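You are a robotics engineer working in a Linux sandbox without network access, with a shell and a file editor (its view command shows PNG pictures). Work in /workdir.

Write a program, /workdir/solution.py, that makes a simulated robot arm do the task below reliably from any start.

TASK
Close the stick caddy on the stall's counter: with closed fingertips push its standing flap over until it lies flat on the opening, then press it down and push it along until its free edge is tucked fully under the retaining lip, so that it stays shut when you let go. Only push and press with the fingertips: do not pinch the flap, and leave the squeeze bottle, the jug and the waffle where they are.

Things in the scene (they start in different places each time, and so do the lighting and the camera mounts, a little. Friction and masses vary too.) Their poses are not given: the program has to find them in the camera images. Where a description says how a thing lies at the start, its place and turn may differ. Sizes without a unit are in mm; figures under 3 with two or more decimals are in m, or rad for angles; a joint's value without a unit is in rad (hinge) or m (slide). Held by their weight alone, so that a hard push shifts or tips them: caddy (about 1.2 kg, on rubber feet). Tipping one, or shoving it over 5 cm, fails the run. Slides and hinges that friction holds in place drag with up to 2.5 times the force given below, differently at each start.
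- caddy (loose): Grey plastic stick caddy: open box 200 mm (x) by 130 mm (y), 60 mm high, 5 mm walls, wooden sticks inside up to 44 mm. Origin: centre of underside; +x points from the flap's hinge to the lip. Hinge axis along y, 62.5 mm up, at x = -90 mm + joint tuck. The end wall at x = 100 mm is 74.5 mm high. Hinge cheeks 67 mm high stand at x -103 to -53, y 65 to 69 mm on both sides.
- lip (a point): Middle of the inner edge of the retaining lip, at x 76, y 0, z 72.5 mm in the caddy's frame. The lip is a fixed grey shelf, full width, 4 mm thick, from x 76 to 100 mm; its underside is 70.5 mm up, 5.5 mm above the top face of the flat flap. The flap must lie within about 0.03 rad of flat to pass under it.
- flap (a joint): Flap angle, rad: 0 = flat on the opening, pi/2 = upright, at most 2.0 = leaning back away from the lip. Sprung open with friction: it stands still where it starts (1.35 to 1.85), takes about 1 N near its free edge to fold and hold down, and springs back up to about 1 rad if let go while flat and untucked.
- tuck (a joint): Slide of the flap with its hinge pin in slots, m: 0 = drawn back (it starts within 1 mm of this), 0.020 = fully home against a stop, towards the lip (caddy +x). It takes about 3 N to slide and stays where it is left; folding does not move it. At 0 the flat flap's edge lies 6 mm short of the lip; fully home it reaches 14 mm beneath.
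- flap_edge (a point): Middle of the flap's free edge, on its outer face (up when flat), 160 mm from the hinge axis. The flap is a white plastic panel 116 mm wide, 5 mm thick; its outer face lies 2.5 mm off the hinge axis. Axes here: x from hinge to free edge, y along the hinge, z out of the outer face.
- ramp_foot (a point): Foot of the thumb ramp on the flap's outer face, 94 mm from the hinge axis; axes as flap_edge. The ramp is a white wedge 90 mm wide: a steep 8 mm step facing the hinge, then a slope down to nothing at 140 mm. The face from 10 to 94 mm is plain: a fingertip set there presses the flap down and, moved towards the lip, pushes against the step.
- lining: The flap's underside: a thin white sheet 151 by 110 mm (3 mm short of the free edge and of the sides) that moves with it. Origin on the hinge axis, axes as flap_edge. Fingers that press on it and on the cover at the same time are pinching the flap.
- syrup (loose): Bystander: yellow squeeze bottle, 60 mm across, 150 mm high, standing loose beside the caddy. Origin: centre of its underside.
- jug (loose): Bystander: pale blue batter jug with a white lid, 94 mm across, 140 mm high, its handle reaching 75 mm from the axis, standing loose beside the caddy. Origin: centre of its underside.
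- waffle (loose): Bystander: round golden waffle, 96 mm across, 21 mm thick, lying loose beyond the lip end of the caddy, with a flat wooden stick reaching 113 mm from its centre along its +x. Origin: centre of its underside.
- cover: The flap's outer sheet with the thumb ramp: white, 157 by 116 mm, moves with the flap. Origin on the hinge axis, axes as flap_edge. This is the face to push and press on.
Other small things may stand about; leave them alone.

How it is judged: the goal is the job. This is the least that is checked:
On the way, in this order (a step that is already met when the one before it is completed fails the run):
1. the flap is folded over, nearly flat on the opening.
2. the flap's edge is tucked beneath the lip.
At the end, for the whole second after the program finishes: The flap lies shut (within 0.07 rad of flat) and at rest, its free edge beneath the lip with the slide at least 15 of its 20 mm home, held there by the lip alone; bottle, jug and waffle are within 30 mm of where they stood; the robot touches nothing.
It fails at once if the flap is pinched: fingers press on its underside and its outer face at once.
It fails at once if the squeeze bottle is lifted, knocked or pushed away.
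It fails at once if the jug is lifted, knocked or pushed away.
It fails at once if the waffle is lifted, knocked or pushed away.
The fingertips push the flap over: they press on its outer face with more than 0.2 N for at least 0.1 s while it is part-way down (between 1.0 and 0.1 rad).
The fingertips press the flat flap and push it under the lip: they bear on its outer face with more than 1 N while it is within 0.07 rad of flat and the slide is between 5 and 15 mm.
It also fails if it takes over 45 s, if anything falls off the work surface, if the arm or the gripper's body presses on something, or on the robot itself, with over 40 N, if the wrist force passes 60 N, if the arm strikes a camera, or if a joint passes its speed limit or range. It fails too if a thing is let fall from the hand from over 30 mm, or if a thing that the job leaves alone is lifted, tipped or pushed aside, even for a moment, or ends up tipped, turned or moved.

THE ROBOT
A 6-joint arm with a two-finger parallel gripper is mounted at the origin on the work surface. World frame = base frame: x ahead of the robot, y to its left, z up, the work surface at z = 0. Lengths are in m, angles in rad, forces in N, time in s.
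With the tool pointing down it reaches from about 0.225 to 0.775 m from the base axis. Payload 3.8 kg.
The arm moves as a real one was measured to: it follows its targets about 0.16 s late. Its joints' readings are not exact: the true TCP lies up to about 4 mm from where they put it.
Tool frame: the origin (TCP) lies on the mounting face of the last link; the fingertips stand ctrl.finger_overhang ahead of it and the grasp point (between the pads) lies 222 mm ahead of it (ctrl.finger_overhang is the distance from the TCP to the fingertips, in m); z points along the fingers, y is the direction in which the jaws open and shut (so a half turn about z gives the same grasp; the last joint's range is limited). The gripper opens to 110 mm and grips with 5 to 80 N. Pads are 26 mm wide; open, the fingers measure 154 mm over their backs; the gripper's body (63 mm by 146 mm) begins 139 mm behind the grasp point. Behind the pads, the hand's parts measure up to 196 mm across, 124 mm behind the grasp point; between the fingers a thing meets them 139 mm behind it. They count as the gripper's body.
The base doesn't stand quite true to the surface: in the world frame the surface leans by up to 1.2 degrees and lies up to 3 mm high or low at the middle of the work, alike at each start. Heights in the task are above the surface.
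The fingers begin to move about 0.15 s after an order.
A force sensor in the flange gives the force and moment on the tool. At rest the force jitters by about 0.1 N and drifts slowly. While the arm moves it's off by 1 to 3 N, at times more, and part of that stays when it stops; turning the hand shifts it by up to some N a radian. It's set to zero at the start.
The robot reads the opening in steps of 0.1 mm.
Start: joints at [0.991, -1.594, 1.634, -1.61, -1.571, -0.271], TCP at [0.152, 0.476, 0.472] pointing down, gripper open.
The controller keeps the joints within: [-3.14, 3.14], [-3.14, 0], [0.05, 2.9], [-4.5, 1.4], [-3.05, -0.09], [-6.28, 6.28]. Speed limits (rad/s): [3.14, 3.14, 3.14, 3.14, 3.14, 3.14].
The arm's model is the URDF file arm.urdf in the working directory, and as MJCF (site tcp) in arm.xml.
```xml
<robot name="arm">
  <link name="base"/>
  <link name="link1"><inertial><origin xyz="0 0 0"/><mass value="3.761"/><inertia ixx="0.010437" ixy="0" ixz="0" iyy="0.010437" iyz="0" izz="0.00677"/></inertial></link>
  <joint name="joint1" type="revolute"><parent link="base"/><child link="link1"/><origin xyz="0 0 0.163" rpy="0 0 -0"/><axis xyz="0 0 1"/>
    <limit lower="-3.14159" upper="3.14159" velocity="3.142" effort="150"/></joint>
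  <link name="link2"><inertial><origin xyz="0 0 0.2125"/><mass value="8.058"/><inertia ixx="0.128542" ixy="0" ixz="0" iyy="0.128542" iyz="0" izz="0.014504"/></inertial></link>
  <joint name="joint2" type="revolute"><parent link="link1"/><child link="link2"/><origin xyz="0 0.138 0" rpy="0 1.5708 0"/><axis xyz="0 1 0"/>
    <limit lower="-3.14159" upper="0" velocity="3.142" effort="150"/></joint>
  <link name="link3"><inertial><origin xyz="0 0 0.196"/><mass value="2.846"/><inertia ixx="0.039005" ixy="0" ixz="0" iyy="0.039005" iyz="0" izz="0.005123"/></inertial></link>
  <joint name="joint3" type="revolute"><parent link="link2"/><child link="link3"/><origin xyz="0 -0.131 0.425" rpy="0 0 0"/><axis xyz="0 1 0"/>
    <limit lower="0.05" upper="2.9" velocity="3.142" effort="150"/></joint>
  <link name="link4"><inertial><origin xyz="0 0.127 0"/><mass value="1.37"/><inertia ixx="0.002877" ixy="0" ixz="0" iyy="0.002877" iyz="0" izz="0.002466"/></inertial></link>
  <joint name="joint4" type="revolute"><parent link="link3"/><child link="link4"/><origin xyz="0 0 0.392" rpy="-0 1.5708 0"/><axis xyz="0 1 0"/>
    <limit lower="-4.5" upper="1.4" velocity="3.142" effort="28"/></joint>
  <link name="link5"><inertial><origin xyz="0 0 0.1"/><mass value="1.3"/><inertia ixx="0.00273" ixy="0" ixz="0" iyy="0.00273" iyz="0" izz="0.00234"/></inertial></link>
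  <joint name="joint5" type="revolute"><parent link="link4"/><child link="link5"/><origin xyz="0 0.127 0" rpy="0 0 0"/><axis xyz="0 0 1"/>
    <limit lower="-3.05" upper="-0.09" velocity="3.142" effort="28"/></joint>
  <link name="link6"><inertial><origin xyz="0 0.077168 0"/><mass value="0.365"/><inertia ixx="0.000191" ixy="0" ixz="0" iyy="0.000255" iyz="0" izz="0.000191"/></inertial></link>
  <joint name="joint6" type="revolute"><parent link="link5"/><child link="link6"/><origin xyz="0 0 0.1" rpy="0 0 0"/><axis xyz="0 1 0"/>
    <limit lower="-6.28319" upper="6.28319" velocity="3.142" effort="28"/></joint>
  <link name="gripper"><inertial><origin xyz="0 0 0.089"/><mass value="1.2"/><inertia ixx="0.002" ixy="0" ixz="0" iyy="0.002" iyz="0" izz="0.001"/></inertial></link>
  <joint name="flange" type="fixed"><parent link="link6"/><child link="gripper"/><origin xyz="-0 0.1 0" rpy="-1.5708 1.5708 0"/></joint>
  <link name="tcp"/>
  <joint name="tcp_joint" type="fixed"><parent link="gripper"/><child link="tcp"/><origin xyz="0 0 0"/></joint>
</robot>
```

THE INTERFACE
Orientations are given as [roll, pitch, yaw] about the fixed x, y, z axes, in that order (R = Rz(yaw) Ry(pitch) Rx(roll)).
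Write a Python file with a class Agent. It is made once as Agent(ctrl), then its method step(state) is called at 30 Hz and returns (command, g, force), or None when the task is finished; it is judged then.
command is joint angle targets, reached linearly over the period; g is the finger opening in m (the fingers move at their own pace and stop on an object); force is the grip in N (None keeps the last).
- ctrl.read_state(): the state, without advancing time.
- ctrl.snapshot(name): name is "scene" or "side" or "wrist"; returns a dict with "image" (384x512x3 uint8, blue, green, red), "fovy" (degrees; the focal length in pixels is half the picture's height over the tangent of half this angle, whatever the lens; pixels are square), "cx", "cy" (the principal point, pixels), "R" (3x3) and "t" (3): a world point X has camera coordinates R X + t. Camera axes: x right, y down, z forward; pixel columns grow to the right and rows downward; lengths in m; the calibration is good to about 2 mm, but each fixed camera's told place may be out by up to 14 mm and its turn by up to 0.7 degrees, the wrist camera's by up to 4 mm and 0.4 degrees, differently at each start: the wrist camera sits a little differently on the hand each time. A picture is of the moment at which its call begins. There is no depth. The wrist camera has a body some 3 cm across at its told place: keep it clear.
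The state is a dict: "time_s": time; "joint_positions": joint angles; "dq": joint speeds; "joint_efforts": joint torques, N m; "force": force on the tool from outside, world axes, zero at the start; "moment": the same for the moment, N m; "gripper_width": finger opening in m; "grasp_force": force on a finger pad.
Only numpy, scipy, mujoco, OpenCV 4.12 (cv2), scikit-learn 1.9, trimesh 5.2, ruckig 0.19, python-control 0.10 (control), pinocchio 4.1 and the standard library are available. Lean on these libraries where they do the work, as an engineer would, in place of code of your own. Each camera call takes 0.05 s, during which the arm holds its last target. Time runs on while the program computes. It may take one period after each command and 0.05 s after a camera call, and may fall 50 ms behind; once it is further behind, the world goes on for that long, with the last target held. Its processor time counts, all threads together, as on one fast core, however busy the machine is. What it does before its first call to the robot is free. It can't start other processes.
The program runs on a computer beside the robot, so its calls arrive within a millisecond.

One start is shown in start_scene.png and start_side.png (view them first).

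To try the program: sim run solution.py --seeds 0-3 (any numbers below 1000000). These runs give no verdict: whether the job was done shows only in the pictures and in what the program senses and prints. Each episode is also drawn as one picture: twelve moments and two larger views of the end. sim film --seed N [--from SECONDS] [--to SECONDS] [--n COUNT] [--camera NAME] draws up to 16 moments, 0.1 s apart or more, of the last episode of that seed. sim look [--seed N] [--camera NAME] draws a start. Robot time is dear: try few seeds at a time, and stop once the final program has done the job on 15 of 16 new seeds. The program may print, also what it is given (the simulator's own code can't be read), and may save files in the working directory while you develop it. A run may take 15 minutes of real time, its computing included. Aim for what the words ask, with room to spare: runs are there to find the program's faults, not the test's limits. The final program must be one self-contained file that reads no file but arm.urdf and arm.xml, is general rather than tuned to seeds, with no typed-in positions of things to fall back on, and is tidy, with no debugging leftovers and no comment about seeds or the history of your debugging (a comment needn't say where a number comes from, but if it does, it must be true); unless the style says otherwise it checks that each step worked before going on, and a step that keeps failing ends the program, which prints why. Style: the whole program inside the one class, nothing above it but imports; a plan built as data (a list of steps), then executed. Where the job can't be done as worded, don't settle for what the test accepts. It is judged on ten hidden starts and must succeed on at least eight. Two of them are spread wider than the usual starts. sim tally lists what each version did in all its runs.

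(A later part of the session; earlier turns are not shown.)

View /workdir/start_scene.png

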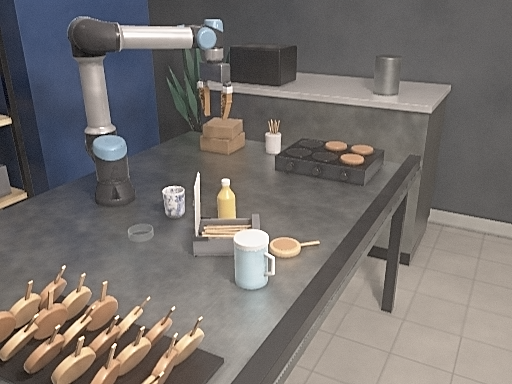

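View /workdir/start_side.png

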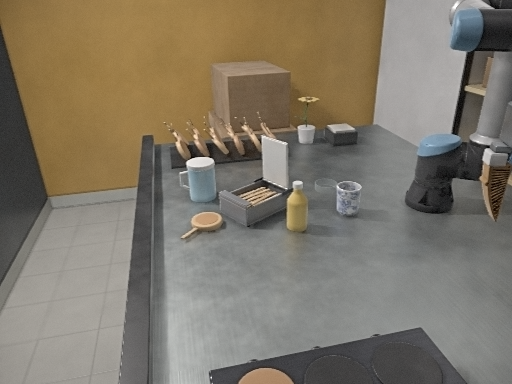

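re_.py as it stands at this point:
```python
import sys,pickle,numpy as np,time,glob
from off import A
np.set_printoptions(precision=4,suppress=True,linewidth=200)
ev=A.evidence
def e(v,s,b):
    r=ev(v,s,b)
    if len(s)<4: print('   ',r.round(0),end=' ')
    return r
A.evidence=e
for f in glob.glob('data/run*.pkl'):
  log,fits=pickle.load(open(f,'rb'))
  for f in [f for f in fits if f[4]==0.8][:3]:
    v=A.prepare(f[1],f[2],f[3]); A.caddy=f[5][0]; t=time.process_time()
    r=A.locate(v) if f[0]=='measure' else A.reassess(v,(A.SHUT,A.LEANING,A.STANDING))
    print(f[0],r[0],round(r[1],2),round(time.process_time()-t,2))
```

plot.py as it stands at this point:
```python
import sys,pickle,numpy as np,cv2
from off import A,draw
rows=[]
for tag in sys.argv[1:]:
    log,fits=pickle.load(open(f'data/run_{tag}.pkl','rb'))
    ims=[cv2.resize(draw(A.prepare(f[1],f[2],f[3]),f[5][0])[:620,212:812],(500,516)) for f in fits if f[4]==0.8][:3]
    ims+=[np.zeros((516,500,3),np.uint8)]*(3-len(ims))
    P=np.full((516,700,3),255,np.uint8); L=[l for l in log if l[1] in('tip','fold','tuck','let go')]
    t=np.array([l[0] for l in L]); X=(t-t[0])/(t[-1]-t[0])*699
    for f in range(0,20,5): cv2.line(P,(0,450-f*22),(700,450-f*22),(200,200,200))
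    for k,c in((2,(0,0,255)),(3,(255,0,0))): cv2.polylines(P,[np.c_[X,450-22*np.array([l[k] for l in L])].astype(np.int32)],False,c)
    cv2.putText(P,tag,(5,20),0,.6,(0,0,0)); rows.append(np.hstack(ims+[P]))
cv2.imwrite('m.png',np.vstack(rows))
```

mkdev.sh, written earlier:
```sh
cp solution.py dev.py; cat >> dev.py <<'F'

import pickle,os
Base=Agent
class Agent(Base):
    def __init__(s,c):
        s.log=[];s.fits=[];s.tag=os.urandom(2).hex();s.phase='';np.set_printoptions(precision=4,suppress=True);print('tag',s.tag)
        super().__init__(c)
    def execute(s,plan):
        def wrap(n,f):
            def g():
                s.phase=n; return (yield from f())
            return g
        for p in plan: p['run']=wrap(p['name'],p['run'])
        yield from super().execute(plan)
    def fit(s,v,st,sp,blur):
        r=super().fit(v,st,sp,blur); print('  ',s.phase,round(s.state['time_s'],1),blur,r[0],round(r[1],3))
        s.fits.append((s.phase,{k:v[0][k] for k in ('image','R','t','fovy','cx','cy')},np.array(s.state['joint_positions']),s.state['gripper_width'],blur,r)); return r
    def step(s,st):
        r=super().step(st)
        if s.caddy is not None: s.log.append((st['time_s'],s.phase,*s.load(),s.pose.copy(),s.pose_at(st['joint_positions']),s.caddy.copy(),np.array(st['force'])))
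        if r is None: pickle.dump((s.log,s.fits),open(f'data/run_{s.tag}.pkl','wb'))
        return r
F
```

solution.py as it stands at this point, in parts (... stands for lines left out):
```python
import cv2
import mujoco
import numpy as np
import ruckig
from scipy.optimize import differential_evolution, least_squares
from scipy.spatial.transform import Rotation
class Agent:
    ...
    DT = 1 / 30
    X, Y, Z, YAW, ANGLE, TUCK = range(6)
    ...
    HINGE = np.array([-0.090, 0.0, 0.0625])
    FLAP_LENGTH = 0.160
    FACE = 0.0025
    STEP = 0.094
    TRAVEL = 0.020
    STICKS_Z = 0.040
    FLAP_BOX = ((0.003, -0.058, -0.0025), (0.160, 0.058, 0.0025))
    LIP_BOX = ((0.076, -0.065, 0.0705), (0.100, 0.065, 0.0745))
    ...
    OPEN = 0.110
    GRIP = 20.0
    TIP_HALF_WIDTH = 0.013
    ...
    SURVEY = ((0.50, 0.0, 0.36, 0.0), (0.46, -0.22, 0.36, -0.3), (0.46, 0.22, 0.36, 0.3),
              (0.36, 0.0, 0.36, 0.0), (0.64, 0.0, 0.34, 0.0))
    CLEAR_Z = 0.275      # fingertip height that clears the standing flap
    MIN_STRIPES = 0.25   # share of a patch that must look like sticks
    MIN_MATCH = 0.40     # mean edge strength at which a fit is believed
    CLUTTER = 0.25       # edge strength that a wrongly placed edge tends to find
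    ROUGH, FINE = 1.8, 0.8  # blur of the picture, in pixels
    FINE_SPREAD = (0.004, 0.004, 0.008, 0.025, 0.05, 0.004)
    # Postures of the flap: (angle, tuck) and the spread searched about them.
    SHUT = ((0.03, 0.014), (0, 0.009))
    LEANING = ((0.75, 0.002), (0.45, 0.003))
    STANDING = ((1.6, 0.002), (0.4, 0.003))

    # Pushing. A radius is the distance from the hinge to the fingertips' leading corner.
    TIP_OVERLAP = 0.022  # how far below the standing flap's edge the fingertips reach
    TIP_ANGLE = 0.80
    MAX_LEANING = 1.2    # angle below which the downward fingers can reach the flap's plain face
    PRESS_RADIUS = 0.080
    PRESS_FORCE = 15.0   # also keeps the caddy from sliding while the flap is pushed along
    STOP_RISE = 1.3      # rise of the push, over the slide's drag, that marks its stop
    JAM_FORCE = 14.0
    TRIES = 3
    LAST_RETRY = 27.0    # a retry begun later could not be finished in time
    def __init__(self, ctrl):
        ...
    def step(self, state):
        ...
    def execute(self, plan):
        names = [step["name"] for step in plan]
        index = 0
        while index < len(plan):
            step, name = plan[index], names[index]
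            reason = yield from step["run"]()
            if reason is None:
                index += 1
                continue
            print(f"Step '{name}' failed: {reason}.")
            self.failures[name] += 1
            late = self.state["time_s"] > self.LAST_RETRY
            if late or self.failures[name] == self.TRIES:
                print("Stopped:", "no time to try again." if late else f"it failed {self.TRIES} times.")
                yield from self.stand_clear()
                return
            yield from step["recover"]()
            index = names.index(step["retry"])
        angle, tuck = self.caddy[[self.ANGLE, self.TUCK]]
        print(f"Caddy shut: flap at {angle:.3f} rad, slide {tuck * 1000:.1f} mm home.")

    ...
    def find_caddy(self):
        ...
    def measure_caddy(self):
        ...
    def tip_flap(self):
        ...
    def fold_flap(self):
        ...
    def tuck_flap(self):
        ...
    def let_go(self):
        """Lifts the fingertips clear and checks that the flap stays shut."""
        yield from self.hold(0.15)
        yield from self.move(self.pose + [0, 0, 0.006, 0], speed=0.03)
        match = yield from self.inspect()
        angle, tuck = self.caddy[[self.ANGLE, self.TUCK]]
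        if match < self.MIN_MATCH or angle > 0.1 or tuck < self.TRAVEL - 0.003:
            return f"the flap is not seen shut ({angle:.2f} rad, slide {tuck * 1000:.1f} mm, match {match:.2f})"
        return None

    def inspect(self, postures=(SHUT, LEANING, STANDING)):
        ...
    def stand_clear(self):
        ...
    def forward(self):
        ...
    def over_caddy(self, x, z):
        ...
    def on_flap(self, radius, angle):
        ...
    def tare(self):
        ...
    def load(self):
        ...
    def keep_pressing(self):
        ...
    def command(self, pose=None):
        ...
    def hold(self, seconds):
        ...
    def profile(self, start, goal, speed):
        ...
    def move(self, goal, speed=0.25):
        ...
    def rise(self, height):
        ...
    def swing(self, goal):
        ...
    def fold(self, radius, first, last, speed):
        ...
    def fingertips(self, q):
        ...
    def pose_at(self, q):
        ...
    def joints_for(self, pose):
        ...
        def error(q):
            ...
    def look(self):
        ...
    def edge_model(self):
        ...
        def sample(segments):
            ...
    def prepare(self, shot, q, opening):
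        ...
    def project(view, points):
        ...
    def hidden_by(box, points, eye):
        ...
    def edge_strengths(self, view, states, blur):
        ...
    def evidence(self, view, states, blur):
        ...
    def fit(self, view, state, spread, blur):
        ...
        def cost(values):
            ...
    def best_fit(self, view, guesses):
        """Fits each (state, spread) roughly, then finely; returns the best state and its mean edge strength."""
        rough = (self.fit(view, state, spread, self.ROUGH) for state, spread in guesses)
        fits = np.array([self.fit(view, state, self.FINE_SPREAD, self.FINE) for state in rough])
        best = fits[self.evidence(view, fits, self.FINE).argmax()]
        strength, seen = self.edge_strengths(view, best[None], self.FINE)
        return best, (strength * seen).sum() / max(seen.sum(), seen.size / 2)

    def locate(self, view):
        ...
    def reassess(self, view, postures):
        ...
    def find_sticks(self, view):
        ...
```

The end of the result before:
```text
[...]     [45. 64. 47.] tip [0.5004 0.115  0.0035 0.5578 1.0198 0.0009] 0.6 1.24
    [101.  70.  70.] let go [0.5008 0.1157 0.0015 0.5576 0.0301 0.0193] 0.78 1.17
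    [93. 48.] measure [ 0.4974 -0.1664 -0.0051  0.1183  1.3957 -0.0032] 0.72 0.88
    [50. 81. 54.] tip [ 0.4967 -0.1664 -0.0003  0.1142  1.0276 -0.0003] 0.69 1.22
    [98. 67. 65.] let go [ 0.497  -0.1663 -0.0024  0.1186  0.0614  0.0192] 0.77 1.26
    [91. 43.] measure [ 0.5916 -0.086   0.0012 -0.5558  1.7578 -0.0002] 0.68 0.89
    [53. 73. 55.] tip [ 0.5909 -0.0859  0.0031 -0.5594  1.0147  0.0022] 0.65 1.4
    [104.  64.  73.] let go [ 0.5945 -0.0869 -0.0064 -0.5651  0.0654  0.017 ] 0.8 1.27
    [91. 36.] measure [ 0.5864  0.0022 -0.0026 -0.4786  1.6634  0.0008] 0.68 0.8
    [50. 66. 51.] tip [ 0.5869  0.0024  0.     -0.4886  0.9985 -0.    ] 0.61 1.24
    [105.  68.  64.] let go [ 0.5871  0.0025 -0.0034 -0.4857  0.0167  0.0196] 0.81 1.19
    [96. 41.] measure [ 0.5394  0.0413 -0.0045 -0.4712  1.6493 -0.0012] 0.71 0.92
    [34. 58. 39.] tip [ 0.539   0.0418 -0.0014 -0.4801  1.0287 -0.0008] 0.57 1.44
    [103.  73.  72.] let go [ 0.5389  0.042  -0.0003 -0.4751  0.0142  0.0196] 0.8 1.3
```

```bash
cd /workdir; python - <<'E'
s=open('solution.py').read()
def rep(a,b):
    global s
    assert s.count(a)==1,a
    s=s.replace(a,b)
rep("""        rough = (self.fit(view, state, spread, self.ROUGH) for state, spread in guesses)
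        fits = np.array([self.fit(view, state, self.FINE_SPREAD, self.FINE) for state in rough])
""","""        fits = []
        for state, spread in guesses:
            fine_spread = np.minimum(spread, self.FINE_SPREAD)
            fine_spread[self.Z] = self.FINE_SPREAD[self.Z]
            fits.append(self.fit(view, self.fit(view, state, spread, self.ROUGH), fine_spread, self.FINE))
        fits = np.array(fits)
""")
rep("FINE_SPREAD = (0.004, 0.004, 0.008, 0.025, 0.05, 0.004)","FINE_SPREAD = (0.003, 0.003, 0.008, 0.025, 0.05, 0.005)")
rep("""        angle, tuck = self.caddy[[self.ANGLE, self.TUCK]]
        print(f"Caddy shut: flap at {angle:.3f} rad, slide {tuck * 1000:.1f} mm home.")""","""        print(f"Caddy shut: the flap is under the lip, its slide {self.caddy[self.TUCK] * 1000:.1f} mm home.")""")
rep("    SHUT = ((0.03, 0.014), (0, 0.009))","    SHUT = ((0.03, 0.014), (0, 0.009))  # sprung up against the lip")
open('solution.py','w').write(s)
E
sed -i 's/\[:3\]:/:/' re_.py; OMP_NUM_THREADS=1 python re_.py; cat solution.py
```

```text
    [85. 44.] measure [0.5008 0.1154 0.0004 0.5547 1.5292 0.    ] 0.69 0.79
    [46. 62. 47.] tip [0.5004 0.1152 0.0027 0.5558 1.0461 0.0008] 0.58 1.31
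    [101.  69.  70.] let go [0.5007 0.1157 0.0013 0.5585 0.03   0.0193] 0.78 1.26
    [87. 42.] measure [ 0.4963 -0.1667 -0.0014  0.1158  1.4096  0.    ] 0.7 0.84
    [50. 81. 54.] tip [ 0.4968 -0.1666 -0.0003  0.1135  1.0284 -0.0004] 0.69 1.21
    [98. 69. 65.] let go [ 0.497  -0.1663 -0.002   0.1175  0.03    0.0189] 0.77 1.16
    [91. 42.] measure [ 0.5922 -0.0861 -0.002  -0.5543  1.7491  0.    ] 0.68 0.72
    [56. 74. 55.] tip [ 0.5915 -0.0864 -0.0005 -0.5562  1.0305  0.0006] 0.64 1.44
    [102.  64.  73.] let go [ 0.5942 -0.0864 -0.0034 -0.5665  0.03    0.0162] 0.79 1.34
    [101.  62.  67.] let go [ 0.594  -0.0859 -0.0027 -0.5687  0.03    0.0196] 0.78 1.19
    [101.  68.  68.] let go [ 0.5961 -0.0884  0.0008 -0.5666  0.03    0.0194] 0.79 1.32
    [103.  65.  77.] let go [ 0.5962 -0.0876 -0.004  -0.568   0.03    0.019 ] 0.79 1.32
    [90. 36.] measure [ 0.5865  0.0022 -0.0028 -0.4777  1.6593  0.    ] 0.68 0.79
    [53. 66. 51.] tip [ 0.587   0.0025 -0.0005 -0.4887  0.998  -0.0001] 0.61 1.42
    [105.  69.  65.] let go [ 0.5871  0.0024 -0.0033 -0.485   0.03    0.0197] 0.81 1.21
    [96. 39.] measure [ 0.5395  0.0413 -0.0047 -0.4717  1.6564  0.    ] 0.71 0.85
    [34. 58. 38.] tip [ 0.5389  0.0418 -0.0015 -0.48    1.026  -0.0012] 0.57 1.58
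    [103.  72.  72.] let go [ 0.5389  0.042  -0.0001 -0.4755  0.03    0.0197] 0.8 1.41
import cv2
import mujoco
import numpy as np
import ruckig
from scipy.optimize import differential_evolution, least_squares
from scipy.spatial.transform import Rotation


class Agent:
    """Closes the stick caddy with closed fingertips, the hand pointing down throughout.

    The caddy is found by fitting its edges to wrist pictures. Its state is the vector
    (x, y, z, yaw, flap angle, tuck); the hand's pose is (x, y, z, yaw) of the fingertips.
    """

    DT = 1 / 30
    X, Y, Z, YAW, ANGLE, TUCK = range(6)

    # Caddy and flap, each in its own frame. Boxes are (low corner, high corner).
    HINGE = np.array([-0.090, 0.0, 0.0625])
    FLAP_LENGTH = 0.160
    FACE = 0.0025
    STEP = 0.094
    TRAVEL = 0.020
    STICKS_Z = 0.040
    FLAP_BOX = ((0.003, -0.058, -0.0025), (0.160, 0.058, 0.0025))
    LIP_BOX = ((0.076, -0.065, 0.0705), (0.100, 0.065, 0.0745))

    # Hand.
    OPEN = 0.110
    GRIP = 20.0
    TIP_HALF_WIDTH = 0.013

    # Hand poses from which the counter is searched, in turn.
    SURVEY = ((0.50, 0.0, 0.36, 0.0), (0.46, -0.22, 0.36, -0.3), (0.46, 0.22, 0.36, 0.3),
              (0.36, 0.0, 0.36, 0.0), (0.64, 0.0, 0.34, 0.0))
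    CLEAR_Z = 0.275      # fingertip height that clears the standing flap
    MIN_STRIPES = 0.25   # share of a patch that must look like sticks
    MIN_MATCH = 0.40     # mean edge strength at which a fit is believed
    CLUTTER = 0.25       # edge strength that a wrongly placed edge tends to find
    ROUGH, FINE = 1.8, 0.8  # blur of the picture, in pixels
    FINE_SPREAD = (0.003, 0.003, 0.008, 0.025, 0.05, 0.005)
    # Postures of the flap: (angle, tuck) and the spread searched about them.
    SHUT = ((0.03, 0.014), (0, 0.009))  # sprung up against the lip
    LEANING = ((0.75, 0.002), (0.45, 0.003))
    STANDING = ((1.6, 0.002), (0.4, 0.003))

    # Pushing. A radius is the distance from the hinge to the fingertips' leading corner.
    TIP_OVERLAP = 0.022  # how far below the standing flap's edge the fingertips reach
    TIP_ANGLE = 0.80
    MAX_LEANING = 1.2    # angle below which the downward fingers can reach the flap's plain face
    PRESS_RADIUS = 0.080
    PRESS_FORCE = 15.0   # also keeps the caddy from sliding while the flap is pushed along
    STOP_RISE = 1.3      # rise of the push, over the slide's drag, that marks its stop
    JAM_FORCE = 14.0

    TRIES = 3
    LAST_RETRY = 27.0    # a retry begun later could not be finished in time

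    def __init__(self, ctrl):
        cv2.setNumThreads(1)
        self.ctrl = ctrl
        self.model = mujoco.MjModel.from_xml_path("arm.xml")
        self.data = mujoco.MjData(self.model)
        self.body_edges, self.flap_edges = self.edge_model()

        self.state = ctrl.read_state()
        self.q = np.array(self.state["joint_positions"])
        self.pose = self.pose_at(self.q)
        self.opening = self.OPEN
        self.force_zero = np.zeros(3)
        self.caddy = None

        # A step returns None if it worked and the reason if not; "recover" then runs and the plan resumes at "retry".
        plan = [
            dict(name="find", run=self.find_caddy, recover=self.stand_clear, retry="find"),
            dict(name="measure", run=self.measure_caddy, recover=self.stand_clear, retry="find"),
            dict(name="tip", run=self.tip_flap, recover=self.inspect, retry="tip"),
            dict(name="fold", run=self.fold_flap, recover=self.inspect, retry="tip"),
            dict(name="tuck", run=self.tuck_flap, recover=self.inspect, retry="tip"),
            dict(name="let go", run=self.let_go, recover=self.inspect, retry="tip"),
        ]
        self.failures = {step["name"]: 0 for step in plan}
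        self.commands = self.execute(plan)

    def step(self, state):
        self.state = state
        return next(self.commands, None)

    def execute(self, plan):
        names = [step["name"] for step in plan]
        index = 0
        while index < len(plan):
            step, name = plan[index], names[index]
            reason = yield from step["run"]()
            if reason is None:
                index += 1
                continue
            print(f"Step '{name}' failed: {reason}.")
            self.failures[name] += 1
            late = self.state["time_s"] > self.LAST_RETRY
            if late or self.failures[name] == self.TRIES:
                print("Stopped:", "no time to try again." if late else f"it failed {self.TRIES} times.")
                yield from self.stand_clear()
                return
            yield from step["recover"]()
            index = names.index(step["retry"])
        print(f"Caddy shut: the flap is under the lip, its slide {self.caddy[self.TUCK] * 1000:.1f} mm home.")

    # ------------------------------------------------------------------ steps

    def find_caddy(self):
        """Looks down on the counter until the sticks, and the caddy round them, are seen."""
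        yield from self.stand_clear()
        for pose in self.SURVEY[self.failures["measure"]:]:
            yield from self.swing(pose)
            caddy, match = self.locate((yield from self.look()))
            if match > self.MIN_MATCH:
                self.caddy = caddy
                return None
        return "no caddy in sight"

    def measure_caddy(self):
        """Locates the caddy again from close above and square to it, until two pictures agree."""
        for _ in range(3):
            yield from self.move(self.over_caddy(-0.04, self.CLEAR_Z))
            caddy, match = self.locate((yield from self.look()))
            if match < self.MIN_MATCH:
                return f"the caddy's edges match poorly ({match:.2f})"
            agree = np.all(np.abs(caddy - self.caddy)[:4] < (0.02, 0.02, 0.02, 0.15))
            self.caddy = caddy
            if agree:
                return None
        return "the pictures disagree about the caddy's place"

    def tip_flap(self):
        """Pushes the standing flap near its free edge until it leans well over the opening."""
        angle = self.caddy[self.ANGLE]
        if angle < self.MAX_LEANING:
            return None
        self.opening = 0.0
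        first, lean_back = min(angle, np.pi / 2), max(angle - np.pi / 2, 0.0)
        radius = self.FLAP_LENGTH * np.cos(lean_back) - self.TIP_OVERLAP
        behind = self.on_flap(radius, first) - self.forward() * (self.FLAP_LENGTH * np.sin(lean_back) + 0.025)
        yield from self.move([*behind[:2], self.pose[2], behind[3]])
        yield from self.move(behind)
        yield from self.tare()
        if self.state["gripper_width"] > 0.005:
            return "the fingers did not close"
        yield from self.move(self.on_flap(radius, first), speed=0.07)
        if not (yield from self.fold(radius, first, self.TIP_ANGLE, speed=0.7)):
            return "the flap is blocked"
        yield from self.move(self.on_flap(radius, 1.15), speed=0.12)
        match = yield from self.inspect((self.LEANING, self.STANDING))
        if match < self.MIN_MATCH or self.caddy[self.ANGLE] >= self.MAX_LEANING:
            return f"the flap is not seen leaning over ({self.caddy[self.ANGLE]:.2f} rad, match {match:.2f})"
        return None

    def fold_flap(self):
        """Folds the flap by its plain face, behind the ramp, and presses until it bears on its stop."""
        self.opening = 0.0
        first = self.caddy[self.ANGLE] + 0.2
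        start = self.on_flap(self.PRESS_RADIUS, first)
        yield from self.move([*start[:2], self.pose[2], start[3]])
        yield from self.move(start)
        yield from self.tare()
        if not (yield from self.fold(self.PRESS_RADIUS, first, 0.18, speed=0.8)):
            return "the flap is blocked"
        flat = self.on_flap(self.PRESS_RADIUS, 0.0)
        while (press := self.load()[1]) < self.PRESS_FORCE - 2:
            if self.pose[2] < flat[2] - 0.018:
                return "the fingertips met nothing firm"
            yield self.command(self.pose + (self.keep_pressing() if press > 5 else [0, 0, -0.008 * self.DT, 0]))
        for _ in range(10):
            yield self.command(self.pose + self.keep_pressing())
        if self.pose[2] > flat[2] + 0.010:
            return "the flap stopped short of flat"
        return None

    def tuck_flap(self):
        """Keeps the flap pressed down and pushes it towards the lip until the slide stops.

        Fingertips that grip the face take the flap home in the slide's own travel; if they slip, they
        first run up to the ramp's step. Once a check has found the flap short of home, they go all the way.
        """
        origin = self.pose_at(self.state["joint_positions"])
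        travel = self.TRAVEL - self.caddy[self.TUCK]
        furthest = travel + self.STEP - self.PRESS_RADIUS + 0.005
        trust_rise = self.failures["let go"] == 0
        pushes, drags = [], []
        while True:
            yield self.command(self.pose + self.forward() * 0.008 * self.DT + self.keep_pressing())
            gone = (self.pose_at(self.state["joint_positions"]) - origin) @ self.forward()
            pushes.append(self.load()[0])
            push = np.mean(pushes[-4:])
            if gone < travel - 0.004:
                drags.append(push)
                if push > self.JAM_FORCE:
                    return f"the flap jammed {(travel - gone) * 1000:.0f} mm short of home"
            elif gone > furthest or push > self.JAM_FORCE:
                return None
            elif trust_rise and drags and gone > travel - 0.002 and push > np.median(drags[-30:]) + self.STOP_RISE:
                return None

    def let_go(self):
        """Lifts the fingertips clear and checks that the flap stays shut."""
        yield from self.hold(0.15)
        yield from self.move(self.pose + [0, 0, 0.006, 0], speed=0.03)
        match = yield from self.inspect()
        angle, tuck = self.caddy[[self.ANGLE, self.TUCK]]
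        if match < self.MIN_MATCH or angle > 0.1 or tuck < self.TRAVEL - 0.003:
            return f"the flap is not seen shut ({angle:.2f} rad, slide {tuck * 1000:.1f} mm, match {match:.2f})"
        return None

    def inspect(self, postures=(SHUT, LEANING, STANDING)):
        """Lifts the hand over the caddy and measures it afresh; returns how well its edges match."""
        yield from self.rise(self.caddy[self.Z] + 0.245)
        yield from self.move([*self.over_caddy(-0.06, 0)[:2], self.pose[2], self.caddy[self.YAW]])
        caddy, match = self.reassess((yield from self.look()), postures)
        if match > self.MIN_MATCH:
            self.caddy = caddy
        return match

    def stand_clear(self):
        yield from self.rise(self.CLEAR_Z + 0.03)

    # ------------------------------------------------------------------ hand poses and forces

    def forward(self):
        """The change of hand pose for a unit move towards the lip."""
        return np.array([np.cos(self.caddy[self.YAW]), np.sin(self.caddy[self.YAW]), 0, 0])

    def over_caddy(self, x, z):
        """Hand pose at (x, 0, z) in the caddy's frame, with the camera on the lip's side."""
        return self.caddy[:4] + x * self.forward() + [0, 0, z, 0]

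    def on_flap(self, radius, angle):
        """Hand pose that puts the fingertips' leading corner on the flap's outer face."""
        c, s = np.cos(angle), np.sin(angle)
        x = self.HINGE[0] + self.caddy[self.TUCK] + radius * c - self.FACE * s - self.TIP_HALF_WIDTH
        return self.over_caddy(x, self.HINGE[2] + radius * s + self.FACE * c)

    def tare(self):
        yield from self.hold(0.25)
        readings = []
        for _ in range(5):
            yield self.command()
            readings.append(self.state["force"])
        self.force_zero = np.mean(readings, axis=0)

    def load(self):
        """How hard the fingertips push towards the lip, and how hard they press down."""
        force = self.state["force"] - self.force_zero
        return -force @ self.forward()[:3], force[2]

    def keep_pressing(self):
        """The change of hand pose, for one period, that steers the downward force to its target."""
        speed = np.clip(0.0004 * (self.load()[1] - self.PRESS_FORCE), -0.003, 0.003)
        return np.array([0, 0, speed * self.DT, 0])

    # ------------------------------------------------------------------ motion

    def command(self, pose=None):
        if pose is not None:
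            self.pose = np.array(pose, float)
            self.q = self.joints_for(self.pose)
        return self.q.copy(), self.opening, self.GRIP

    def hold(self, seconds):
        for _ in range(round(seconds / self.DT)):
            yield self.command()

    def profile(self, start, goal, speed):
        """Points, one a period, of a smooth straight run from rest to rest."""
        request = ruckig.InputParameter(len(start))
        request.current_position, request.target_position = list(start), list(goal)
        speed = np.broadcast_to(speed, len(start))
        request.max_velocity, request.max_acceleration, request.max_jerk = (list(speed * k) for k in (1, 4, 30))
        request.synchronization = ruckig.Synchronization.Phase
        run = ruckig.Trajectory(len(start))
        ruckig.Ruckig(len(start)).calculate(request, run)
        for time in np.arange(self.DT, run.duration + self.DT, self.DT):
            yield np.array(run.at_time(min(time, run.duration))[0])

    def move(self, goal, speed=0.25):
        for pose in self.profile(self.pose, goal, (speed, speed, speed, 1.2)):
            yield self.command(pose)

    def rise(self, height):
        if self.pose[2] < height:
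            yield from self.move([*self.pose[:2], height, self.pose[3]])

    def swing(self, goal):
        """A long move, made in joint space."""
        for self.q in self.profile(self.q, self.joints_for(goal), 1.1):
            yield self.command()
        self.pose = np.array(goal)

    def fold(self, radius, first, last, speed):
        """Carries the fingertips round the hinge; returns whether the flap gave way."""
        for angle, in self.profile([first], [last], speed):
            yield self.command(self.on_flap(radius, angle))
            if np.hypot(*self.load()) > self.JAM_FORCE:
                return False
        return True

    # ------------------------------------------------------------------ kinematics

    def fingertips(self, q):
        """Position of the fingertips and orientation of the tool."""
        self.data.qpos[:] = q
        mujoco.mj_kinematics(self.model, self.data)
        site = self.data.site("tcp")
        turn = site.xmat.reshape(3, 3).copy()
        return site.xpos + turn[:, 2] * self.ctrl.finger_overhang, turn

    def pose_at(self, q):
        tips, turn = self.fingertips(q)
        return np.array([*tips, np.arctan2(-turn[1, 0], -turn[0, 0])])

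    def joints_for(self, pose):
        """Joint angles for a hand pose, found from the present target."""
        wanted = Rotation.from_euler("yz", [np.pi, pose[3]]).as_matrix()

        def error(q):
            tips, turn = self.fingertips(q)
            return np.concatenate([tips - pose[:3], 0.2 * (turn - wanted).ravel()])

        return least_squares(error, self.q, method="lm", xtol=1e-6).x

    # ------------------------------------------------------------------ vision

    def look(self):
        """Lets the arm settle and takes a wrist picture."""
        yield from self.hold(0.35)
        return self.prepare(self.ctrl.snapshot("wrist"), self.state["joint_positions"], self.state["gripper_width"])

    def edge_model(self):
        """Points along the edges of the box and of the flap, each with its edge's direction."""
        def sample(segments):
            points, directions = [], []
            for a, b in np.array(segments) / 1000:
                length = np.linalg.norm(b - a)
                count = max(2, round(length / 0.008))
                points.append(a + np.outer((np.arange(count) + 0.5) / count, b - a))
                directions.append(np.tile((b - a) / length, (count, 1)))
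            return np.vstack(points), np.vstack(directions)

        body = [((x, -65, 74.5), (x, 65, 74.5)) for x in (76, 100)]
        flap = [((3, -58, z), (3, 58, z)) for z in (-2.5, 2.5)]
        flap += [((160, -58, z), (160, 58, z)) for z in (-2.5, 2.5)]
        flap += [((-2.5, -58, 0), (-2.5, 58, 0)), ((94, -45, 10.5), (94, 45, 10.5))]  # hinge pin, ramp's step
        for s in (-1, 1):
            body += [((76, 65 * s, 74.5), (100, 65 * s, 74.5)),
                     ((-53, 60 * s, 60), (76, 60 * s, 60)),
                     ((-53, 65 * s, 60), (76, 65 * s, 60)),
                     ((-103, 69 * s, 67), (-53, 69 * s, 67))]
            flap += [((3, 58 * s, z), (160, 58 * s, z)) for z in (-2.5, 2.5)]
        return sample(body), sample(flap)

    def prepare(self, shot, q, opening):
        """Adds what the fit needs to a wrist picture: its gradients and where the fingers hide it."""
        view = dict(shot, R=np.array(shot["R"]), t=np.array(shot["t"]))
        height, width = shot["image"].shape[:2]
        focal = height / 2 / np.tan(np.radians(shot["fovy"]) / 2)
        view["K"] = np.array([[focal, 0, shot["cx"]], [0, focal, shot["cy"]], [0, 0, 1]])
        view["eye"] = -view["R"].T @ view["t"]

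        clear = np.zeros((height, width), np.uint8)
        clear[2:-2, 2:-2] = 1
        tips, turn = self.fingertips(q)
        for side in (-1, 1):
            outline = [(x, side * (opening / 2 + y), z) for x in (-0.018, 0.018)
                       for y, z in ((-0.006, 0.006), (0.008, 0.006), (0.036, -0.06), (0.06, -0.17), (-0.006, -0.17))]
            pixels = self.project(view, tips + np.array(outline) @ turn.T)
            cv2.fillConvexPoly(clear, cv2.convexHull(pixels.astype(np.int32)), 0)
        view["clear"] = clear

        grey = np.log(cv2.cvtColor(shot["image"], cv2.COLOR_BGR2GRAY).astype(np.float32) + 20)
        view["gradients"] = {}
        for blur in (self.ROUGH, self.FINE):
            soft = cv2.GaussianBlur(grey, (0, 0), blur)
            gx, gy = (cv2.Sobel(soft, cv2.CV_32F, *d, scale=blur / 8) for d in ((1, 0), (0, 1)))
            view["gradients"][blur] = np.dstack([gx, gy, clear.astype(np.float32)])
        return view

    @staticmethod
    def project(view, points):
        image = (points @ view["R"].T + view["t"]) @ view["K"].T
        return image[..., :2] / image[..., 2:]

    @staticmethod
    def hidden_by(box, points, eye):
        """Whether the box, shrunk a little, cuts the line of sight from each point to the eye."""
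        ray = eye - points + 1e-9
        a = (np.array(box[0]) + 3e-4 - points) / ray
        b = (np.array(box[1]) - 3e-4 - points) / ray
        return np.maximum(np.minimum(a, b).max(-1), 0) < np.maximum(a, b).min(-1)

    def edge_strengths(self, view, states, blur):
        """For each state and model point: the picture's edge strength there (0 to 1), and whether it is in sight."""
        count = len(states)
        place = states[:, None, :3]
        turn = Rotation.from_rotvec(np.outer(states[:, self.YAW], [0, 0, 1])).as_matrix()
        fold = Rotation.from_rotvec(np.outer(states[:, self.ANGLE], [0, -1, 0])).as_matrix()
        hinge = (self.HINGE + np.outer(states[:, self.TUCK], [1, 0, 0]))[:, None]
        points, directions = (np.concatenate([np.tile(body, (count, 1, 1)), flap @ fold.swapaxes(1, 2) + shift], 1)
                              for body, flap, shift in zip(self.body_edges, self.flap_edges, (hinge, 0)))
        eye = (view["eye"] - place) @ turn
        hidden = self.hidden_by(self.LIP_BOX, points, eye)
        hidden |= self.hidden_by(self.FLAP_BOX, (points - hinge) @ fold, (eye - hinge) @ fold)
        # Close to the lip, the flap's edge can't be told from the lip's own.
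        flap = np.s_[:, len(self.body_edges[0]):]
        hidden[flap] |= (points[flap][..., 0] > 0.070) & (points[flap][..., 2] < 0.090)

        pixels, ahead = (self.project(view, p @ turn.swapaxes(1, 2) + place)
                         for p in (points, points + 0.001 * directions))
        along = ahead - pixels
        along /= np.linalg.norm(along, axis=-1, keepdims=True) + 1e-9
        found = cv2.remap(view["gradients"][blur], pixels.astype(np.float32), None, cv2.INTER_LINEAR)
        across = np.abs(found[..., 0] * along[..., 1] - found[..., 1] * along[..., 0])
        astray = np.abs(found[..., 0] * along[..., 0] + found[..., 1] * along[..., 1])
        strength = np.maximum(across - 2 * astray, 0)
        return strength / (strength + 0.02), ~hidden & (found[..., 2] > 0.99)

    def evidence(self, view, states, blur):
        """For each state, the summed strength of its visible edges beyond what clutter would give."""
        strength, seen = self.edge_strengths(view, states, blur)
        return ((strength - self.CLUTTER) * seen).sum(1)

    def fit(self, view, state, spread, blur):
        """The state within state +- spread whose edges best match the view."""
        free = np.flatnonzero(spread)
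        state, spread = np.array(state, float), np.array(spread)

        def cost(values):
            states = np.tile(state, (values.shape[1], 1))
            states[:, free] = values.T
            return -self.evidence(view, states, blur)

        bounds = np.column_stack([state - spread, state + spread])[free]
        state[free] = differential_evolution(cost, bounds, x0=state[free], popsize=14, maxiter=35, tol=0.002,
                                             recombination=0.9, vectorized=True, updating="deferred",
                                             polish=False, rng=0).x
        return state

    def best_fit(self, view, guesses):
        """Fits each (state, spread) roughly, then finely; returns the best state and its mean edge strength."""
        fits = []
        for state, spread in guesses:
            fine_spread = np.minimum(spread, self.FINE_SPREAD)
            fine_spread[self.Z] = self.FINE_SPREAD[self.Z]
            fits.append(self.fit(view, self.fit(view, state, spread, self.ROUGH), fine_spread, self.FINE))
        fits = np.array(fits)
        best = fits[self.evidence(view, fits, self.FINE).argmax()]
        strength, seen = self.edge_strengths(view, best[None], self.FINE)
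        return best, (strength * seen).sum() / max(seen.sum(), seen.size / 2)

    def locate(self, view):
        """Fits the open caddy round the sticks, trying it both ways round; returns its state and match."""
        x, y, yaw, stripes = self.find_sticks(view)
        if stripes < self.MIN_STRIPES:
            return None, 0.0
        return self.best_fit(view, [((x, y, 0, heading, 1.6, 0), (0.025, 0.015, 0, 0.12, 0.4, 0))
                                    for heading in (yaw, yaw - np.copysign(np.pi, yaw))])

    def reassess(self, view, postures):
        """Fits the caddy near its known place, trying the flap in each of the postures."""
        return self.best_fit(view, [((*self.caddy[:4], *flap), (0.010, 0.004, 0, 0.03, *spread))
                                    for flap, spread in postures])

    def find_sticks(self, view):
        """Place, direction (up to a half turn) and strength of the best patch of wood-coloured stripes."""
        cell = 0.002
        xs, ys = np.meshgrid(np.arange(0.15, 0.85, cell), np.arange(-0.55, 0.55, cell))
        pixels = self.project(view, np.dstack([xs, ys, np.full_like(xs, self.STICKS_Z)])).astype(np.float32)
        cast = np.median(view["image"][view["clear"] > 0], axis=0) + 1  # the counter is grey
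        balanced = np.clip(view["image"] * (cast.mean() / cast), 0, 255).astype(np.uint8)
        overhead = cv2.remap(balanced, pixels, None, cv2.INTER_LINEAR)
        clear = cv2.remap(view["clear"], pixels, None, cv2.INTER_NEAREST)
        colour = cv2.cvtColor(cv2.blur(overhead, (5, 5)), cv2.COLOR_BGR2HSV)
        wood = cv2.inRange(colour, (5, 35, 20), (26, 190, 255)) > 0
        grey = np.log(overhead[..., 2].astype(np.float32) + 20)
        gx, gy = (cv2.Sobel(grey, cv2.CV_32F, *d, scale=1 / 8) for d in ((1, 0), (0, 1)))
        weight = wood * clear / (gx ** 2 + gy ** 2 + 0.05 ** 2)
        stripes = [(weight * part).astype(np.float32) for part in (gy ** 2 - gx ** 2, -2 * gx * gy)]

        u, v = np.meshgrid(*[np.arange(-45, 46) * cell] * 2)
        rough = [cv2.GaussianBlur(part, (0, 0), 0.03 / cell) for part in stripes]
        peak = np.unravel_index(np.hypot(*rough).argmax(), xs.shape)
        yaw = np.arctan2(rough[1][peak], rough[0][peak]) / 2
        c, s = np.cos(yaw), np.sin(yaw)
        patch = ((np.abs(c * u + s * v) < 0.075) & (np.abs(c * v - s * u) < 0.055)).astype(np.float32)
        aligned = np.cos(2 * yaw) * stripes[0] + np.sin(2 * yaw) * stripes[1]
        response = cv2.filter2D(aligned.astype(np.float32), -1, patch / patch.sum())
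        peak = np.unravel_index(response.argmax(), xs.shape)
        return xs[peak], ys[peak], yaw, response[peak]
```

```bash
cd /workdir; python - <<'E'
s=open('solution.py').read()
def rep(a,b):
    global s
    assert s.count(a)==1,a
    s=s.replace(a,b)
rep("""        return self.best_fit(view, [((*self.caddy[:4], *flap), (0.010, 0.004, 0, 0.03, *spread))
                                    for flap, spread in postures])
""","""        caddy, match = self.best_fit(view, [((*self.caddy[:4], *flap), (0.010, 0.004, 0, 0.03, *spread))
                                            for flap, spread in postures])
        if caddy[self.ANGLE] < self.MAX_SHUT:
            caddy[self.TUCK] = self.read_slide(view, caddy)
        return caddy, match

    def read_slide(self, view, caddy):
        \"\"\"How far home the shut flap is, from where the dark gap behind it ends at the hinge pin.\"\"\"
        tucks = np.arange(0.003, 0.027, 0.0002)
        along, across = np.meshgrid(tucks - self.PIN_RADIUS, np.linspace(-0.05, 0.05, 31))
        points = self.HINGE + np.dstack([along, across, np.zeros_like(along)])
        points = points @ Rotation.from_euler("z", caddy[self.YAW]).as_matrix().T + caddy[:3]
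        strip = cv2.remap(view["image"], self.project(view, points).astype(np.float32), None, cv2.INTER_CUBIC)
        slope = gaussian_filter1d(np.median(strip.mean(axis=2), axis=0), 3, order=1)
        rises, _ = find_peaks(slope, height=0.35 * slope.max())
        return tucks[rises[0]] if len(rises) else tucks[0]
""")
rep("from scipy.optimize","from scipy.ndimage import gaussian_filter1d\nfrom scipy.optimize")
rep("from scipy.spatial","from scipy.signal import find_peaks\nfrom scipy.spatial")
rep("    STEP = 0.094\n","    PIN_RADIUS = 0.0025\n    STEP = 0.094\n")
rep("angle > 0.1 or","angle >= self.MAX_SHUT or")
rep("    STANDING = ((1.6, 0.002), (0.4, 0.003))\n","    STANDING = ((1.6, 0.002), (0.4, 0.003))\n    MAX_SHUT = 0.1\n")
rep("        # A step returns None if it worked and the reason if not; \"recover\" then runs and the plan resumes at \"retry\".\n","        # A step returns None if it worked. Otherwise it returns the reason, \"recover\" runs,\n        # and the plan resumes at \"retry\".\n")
rep("LAST_RETRY = 27.0 ","LAST_RETRY = 28.0 ")
open('solution.py','w').write(s)
E
OMP_NUM_THREADS=1 python re_.py | grep let
python - <<'E'
s=open('mkdev.sh').read()
i=s.index("    def fit(");j=s.index("    def step(")
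s=s[:i]+'''    def rec(s,v,r):
        print('  ',s.phase,round(s.state['time_s'],1),r[0],round(r[1],3))
        if r[0] is not None: s.fits.append((s.phase,{k:v[k] for k in ('image','R','t','fovy','cx','cy')},np.array(s.state['joint_positions']),s.state['gripper_width'],0.8 if s.phase!='find' else 1.8,r))
        return r
    def locate(s,v): return s.rec(v,super().locate(v))
    def reassess(s,v,p): return s.rec(v,super().reassess(v,p))
'''+s[j:]
open('mkdev.sh','w').write(s)
E
sh mkdev.sh;  sim run dev.py --seeds 6,9,8 | tee out.txt; T=$(grep tag out.txt | awk '{print $2}'); python plot.py $T
```

View /workdir/m.png

```text
    [101.  69.  70.] let go [0.5007 0.1157 0.0013 0.5585 0.03   0.0188] 0.78 1.41
    [98. 69. 65.] let go [ 0.497  -0.1663 -0.002   0.1175  0.03    0.0166] 0.77 1.28
    [102.  64.  73.] let go [ 0.5942 -0.0864 -0.0034 -0.5665  0.03    0.0172] 0.79 1.33
    [101.  62.  67.] let go [ 0.594  -0.0859 -0.0027 -0.5687  0.03    0.0182] 0.78 1.22
    [101.  68.  68.] let go [ 0.5961 -0.0884  0.0008 -0.5666  0.03    0.018 ] 0.79 1.33
    [103.  65.  77.] let go [ 0.5962 -0.0876 -0.004  -0.568   0.03    0.018 ] 0.79 1.28
    [105.  69.  65.] let go [ 0.5871  0.0024 -0.0033 -0.485   0.03    0.0186] 0.81 1.36
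    [103.  72.  72.] let go [ 0.5389  0.042  -0.0001 -0.4755  0.03    0.0194] 0.8 1.37
seed 6: ran (27.63 s, 3.27 s of it while the program computed)
  peaks (forces smoothed over 0.04 s; joint_speed as a share of its limit): {'wrist_N': 19.48, 'joint_speed': 0.35}
  printed:
    tag 71a8
       find 2.6 [ 0.5808 -0.0843  0.0007 -0.1315  1.8413  0.    ] 0.682
       measure 4.4 [ 0.5793 -0.0848  0.0009 -0.1298  1.8545  0.    ] 0.734
       tip 12.2 [ 0.5789 -0.0841  0.0038 -0.1368  1.0025 -0.0013] 0.652
       let go 25.4 [ 0.5789 -0.084   0.002  -0.1335  0.03    0.019 ] 0.816
    Caddy shut: the flap is under the lip, its slide 19.0 mm home.
seed 9: ran (26.97 s, 3.43 s of it while the program computed)
  peaks (forces smoothed over 0.04 s; joint_speed as a share of its limit): {'wrist_N': 18.72, 'joint_speed': 0.35}
  printed:
    tag abeb
       find 2.6 [ 0.5542 -0.0318 -0.0042  0.3519  1.7237  0.    ] 0.669
       measure 4.5 [ 0.5535 -0.031  -0.0014  0.3535  1.743   0.    ] 0.68
       tip 11.9 [ 0.5534 -0.031  -0.0012  0.3483  1.0399 -0.0001] 0.604
       let go 24.7 [ 0.5525 -0.0309  0.001   0.3494  0.03    0.0196] 0.765
    Caddy shut: the flap is under the lip, its slide 19.6 mm home.
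seed 8: ran (27.51 s, 3.48 s of it while the program computed)
  peaks (forces smoothed over 0.04 s; joint_speed as a share of its limit): {'wrist_N': 19.51, 'joint_speed': 0.35}
  printed:
    tag 788c
       find 2.6 [ 0.5683  0.0612 -0.0018  0.3616  1.8153  0.    ] 0.716
       measure 4.5 [0.5683 0.0603 0.0003 0.3566 1.8118 0.    ] 0.76
       tip 12.1 [ 0.5679  0.0606  0.0041  0.357   1.017  -0.    ] 0.635
       let go 25.1 [0.568  0.0607 0.0014 0.3572 0.03   0.0186] 0.82
    Caddy shut: the flap is under the lip, its slide 18.6 mm home.
seed 6 drawn, picture: /workdir/pics/film_15_6.png
seed 8 drawn, picture: /workdir/pics/film_15_8.png
seed 9 drawn, picture: /workdir/pics/film_15_9.png
3 run
```

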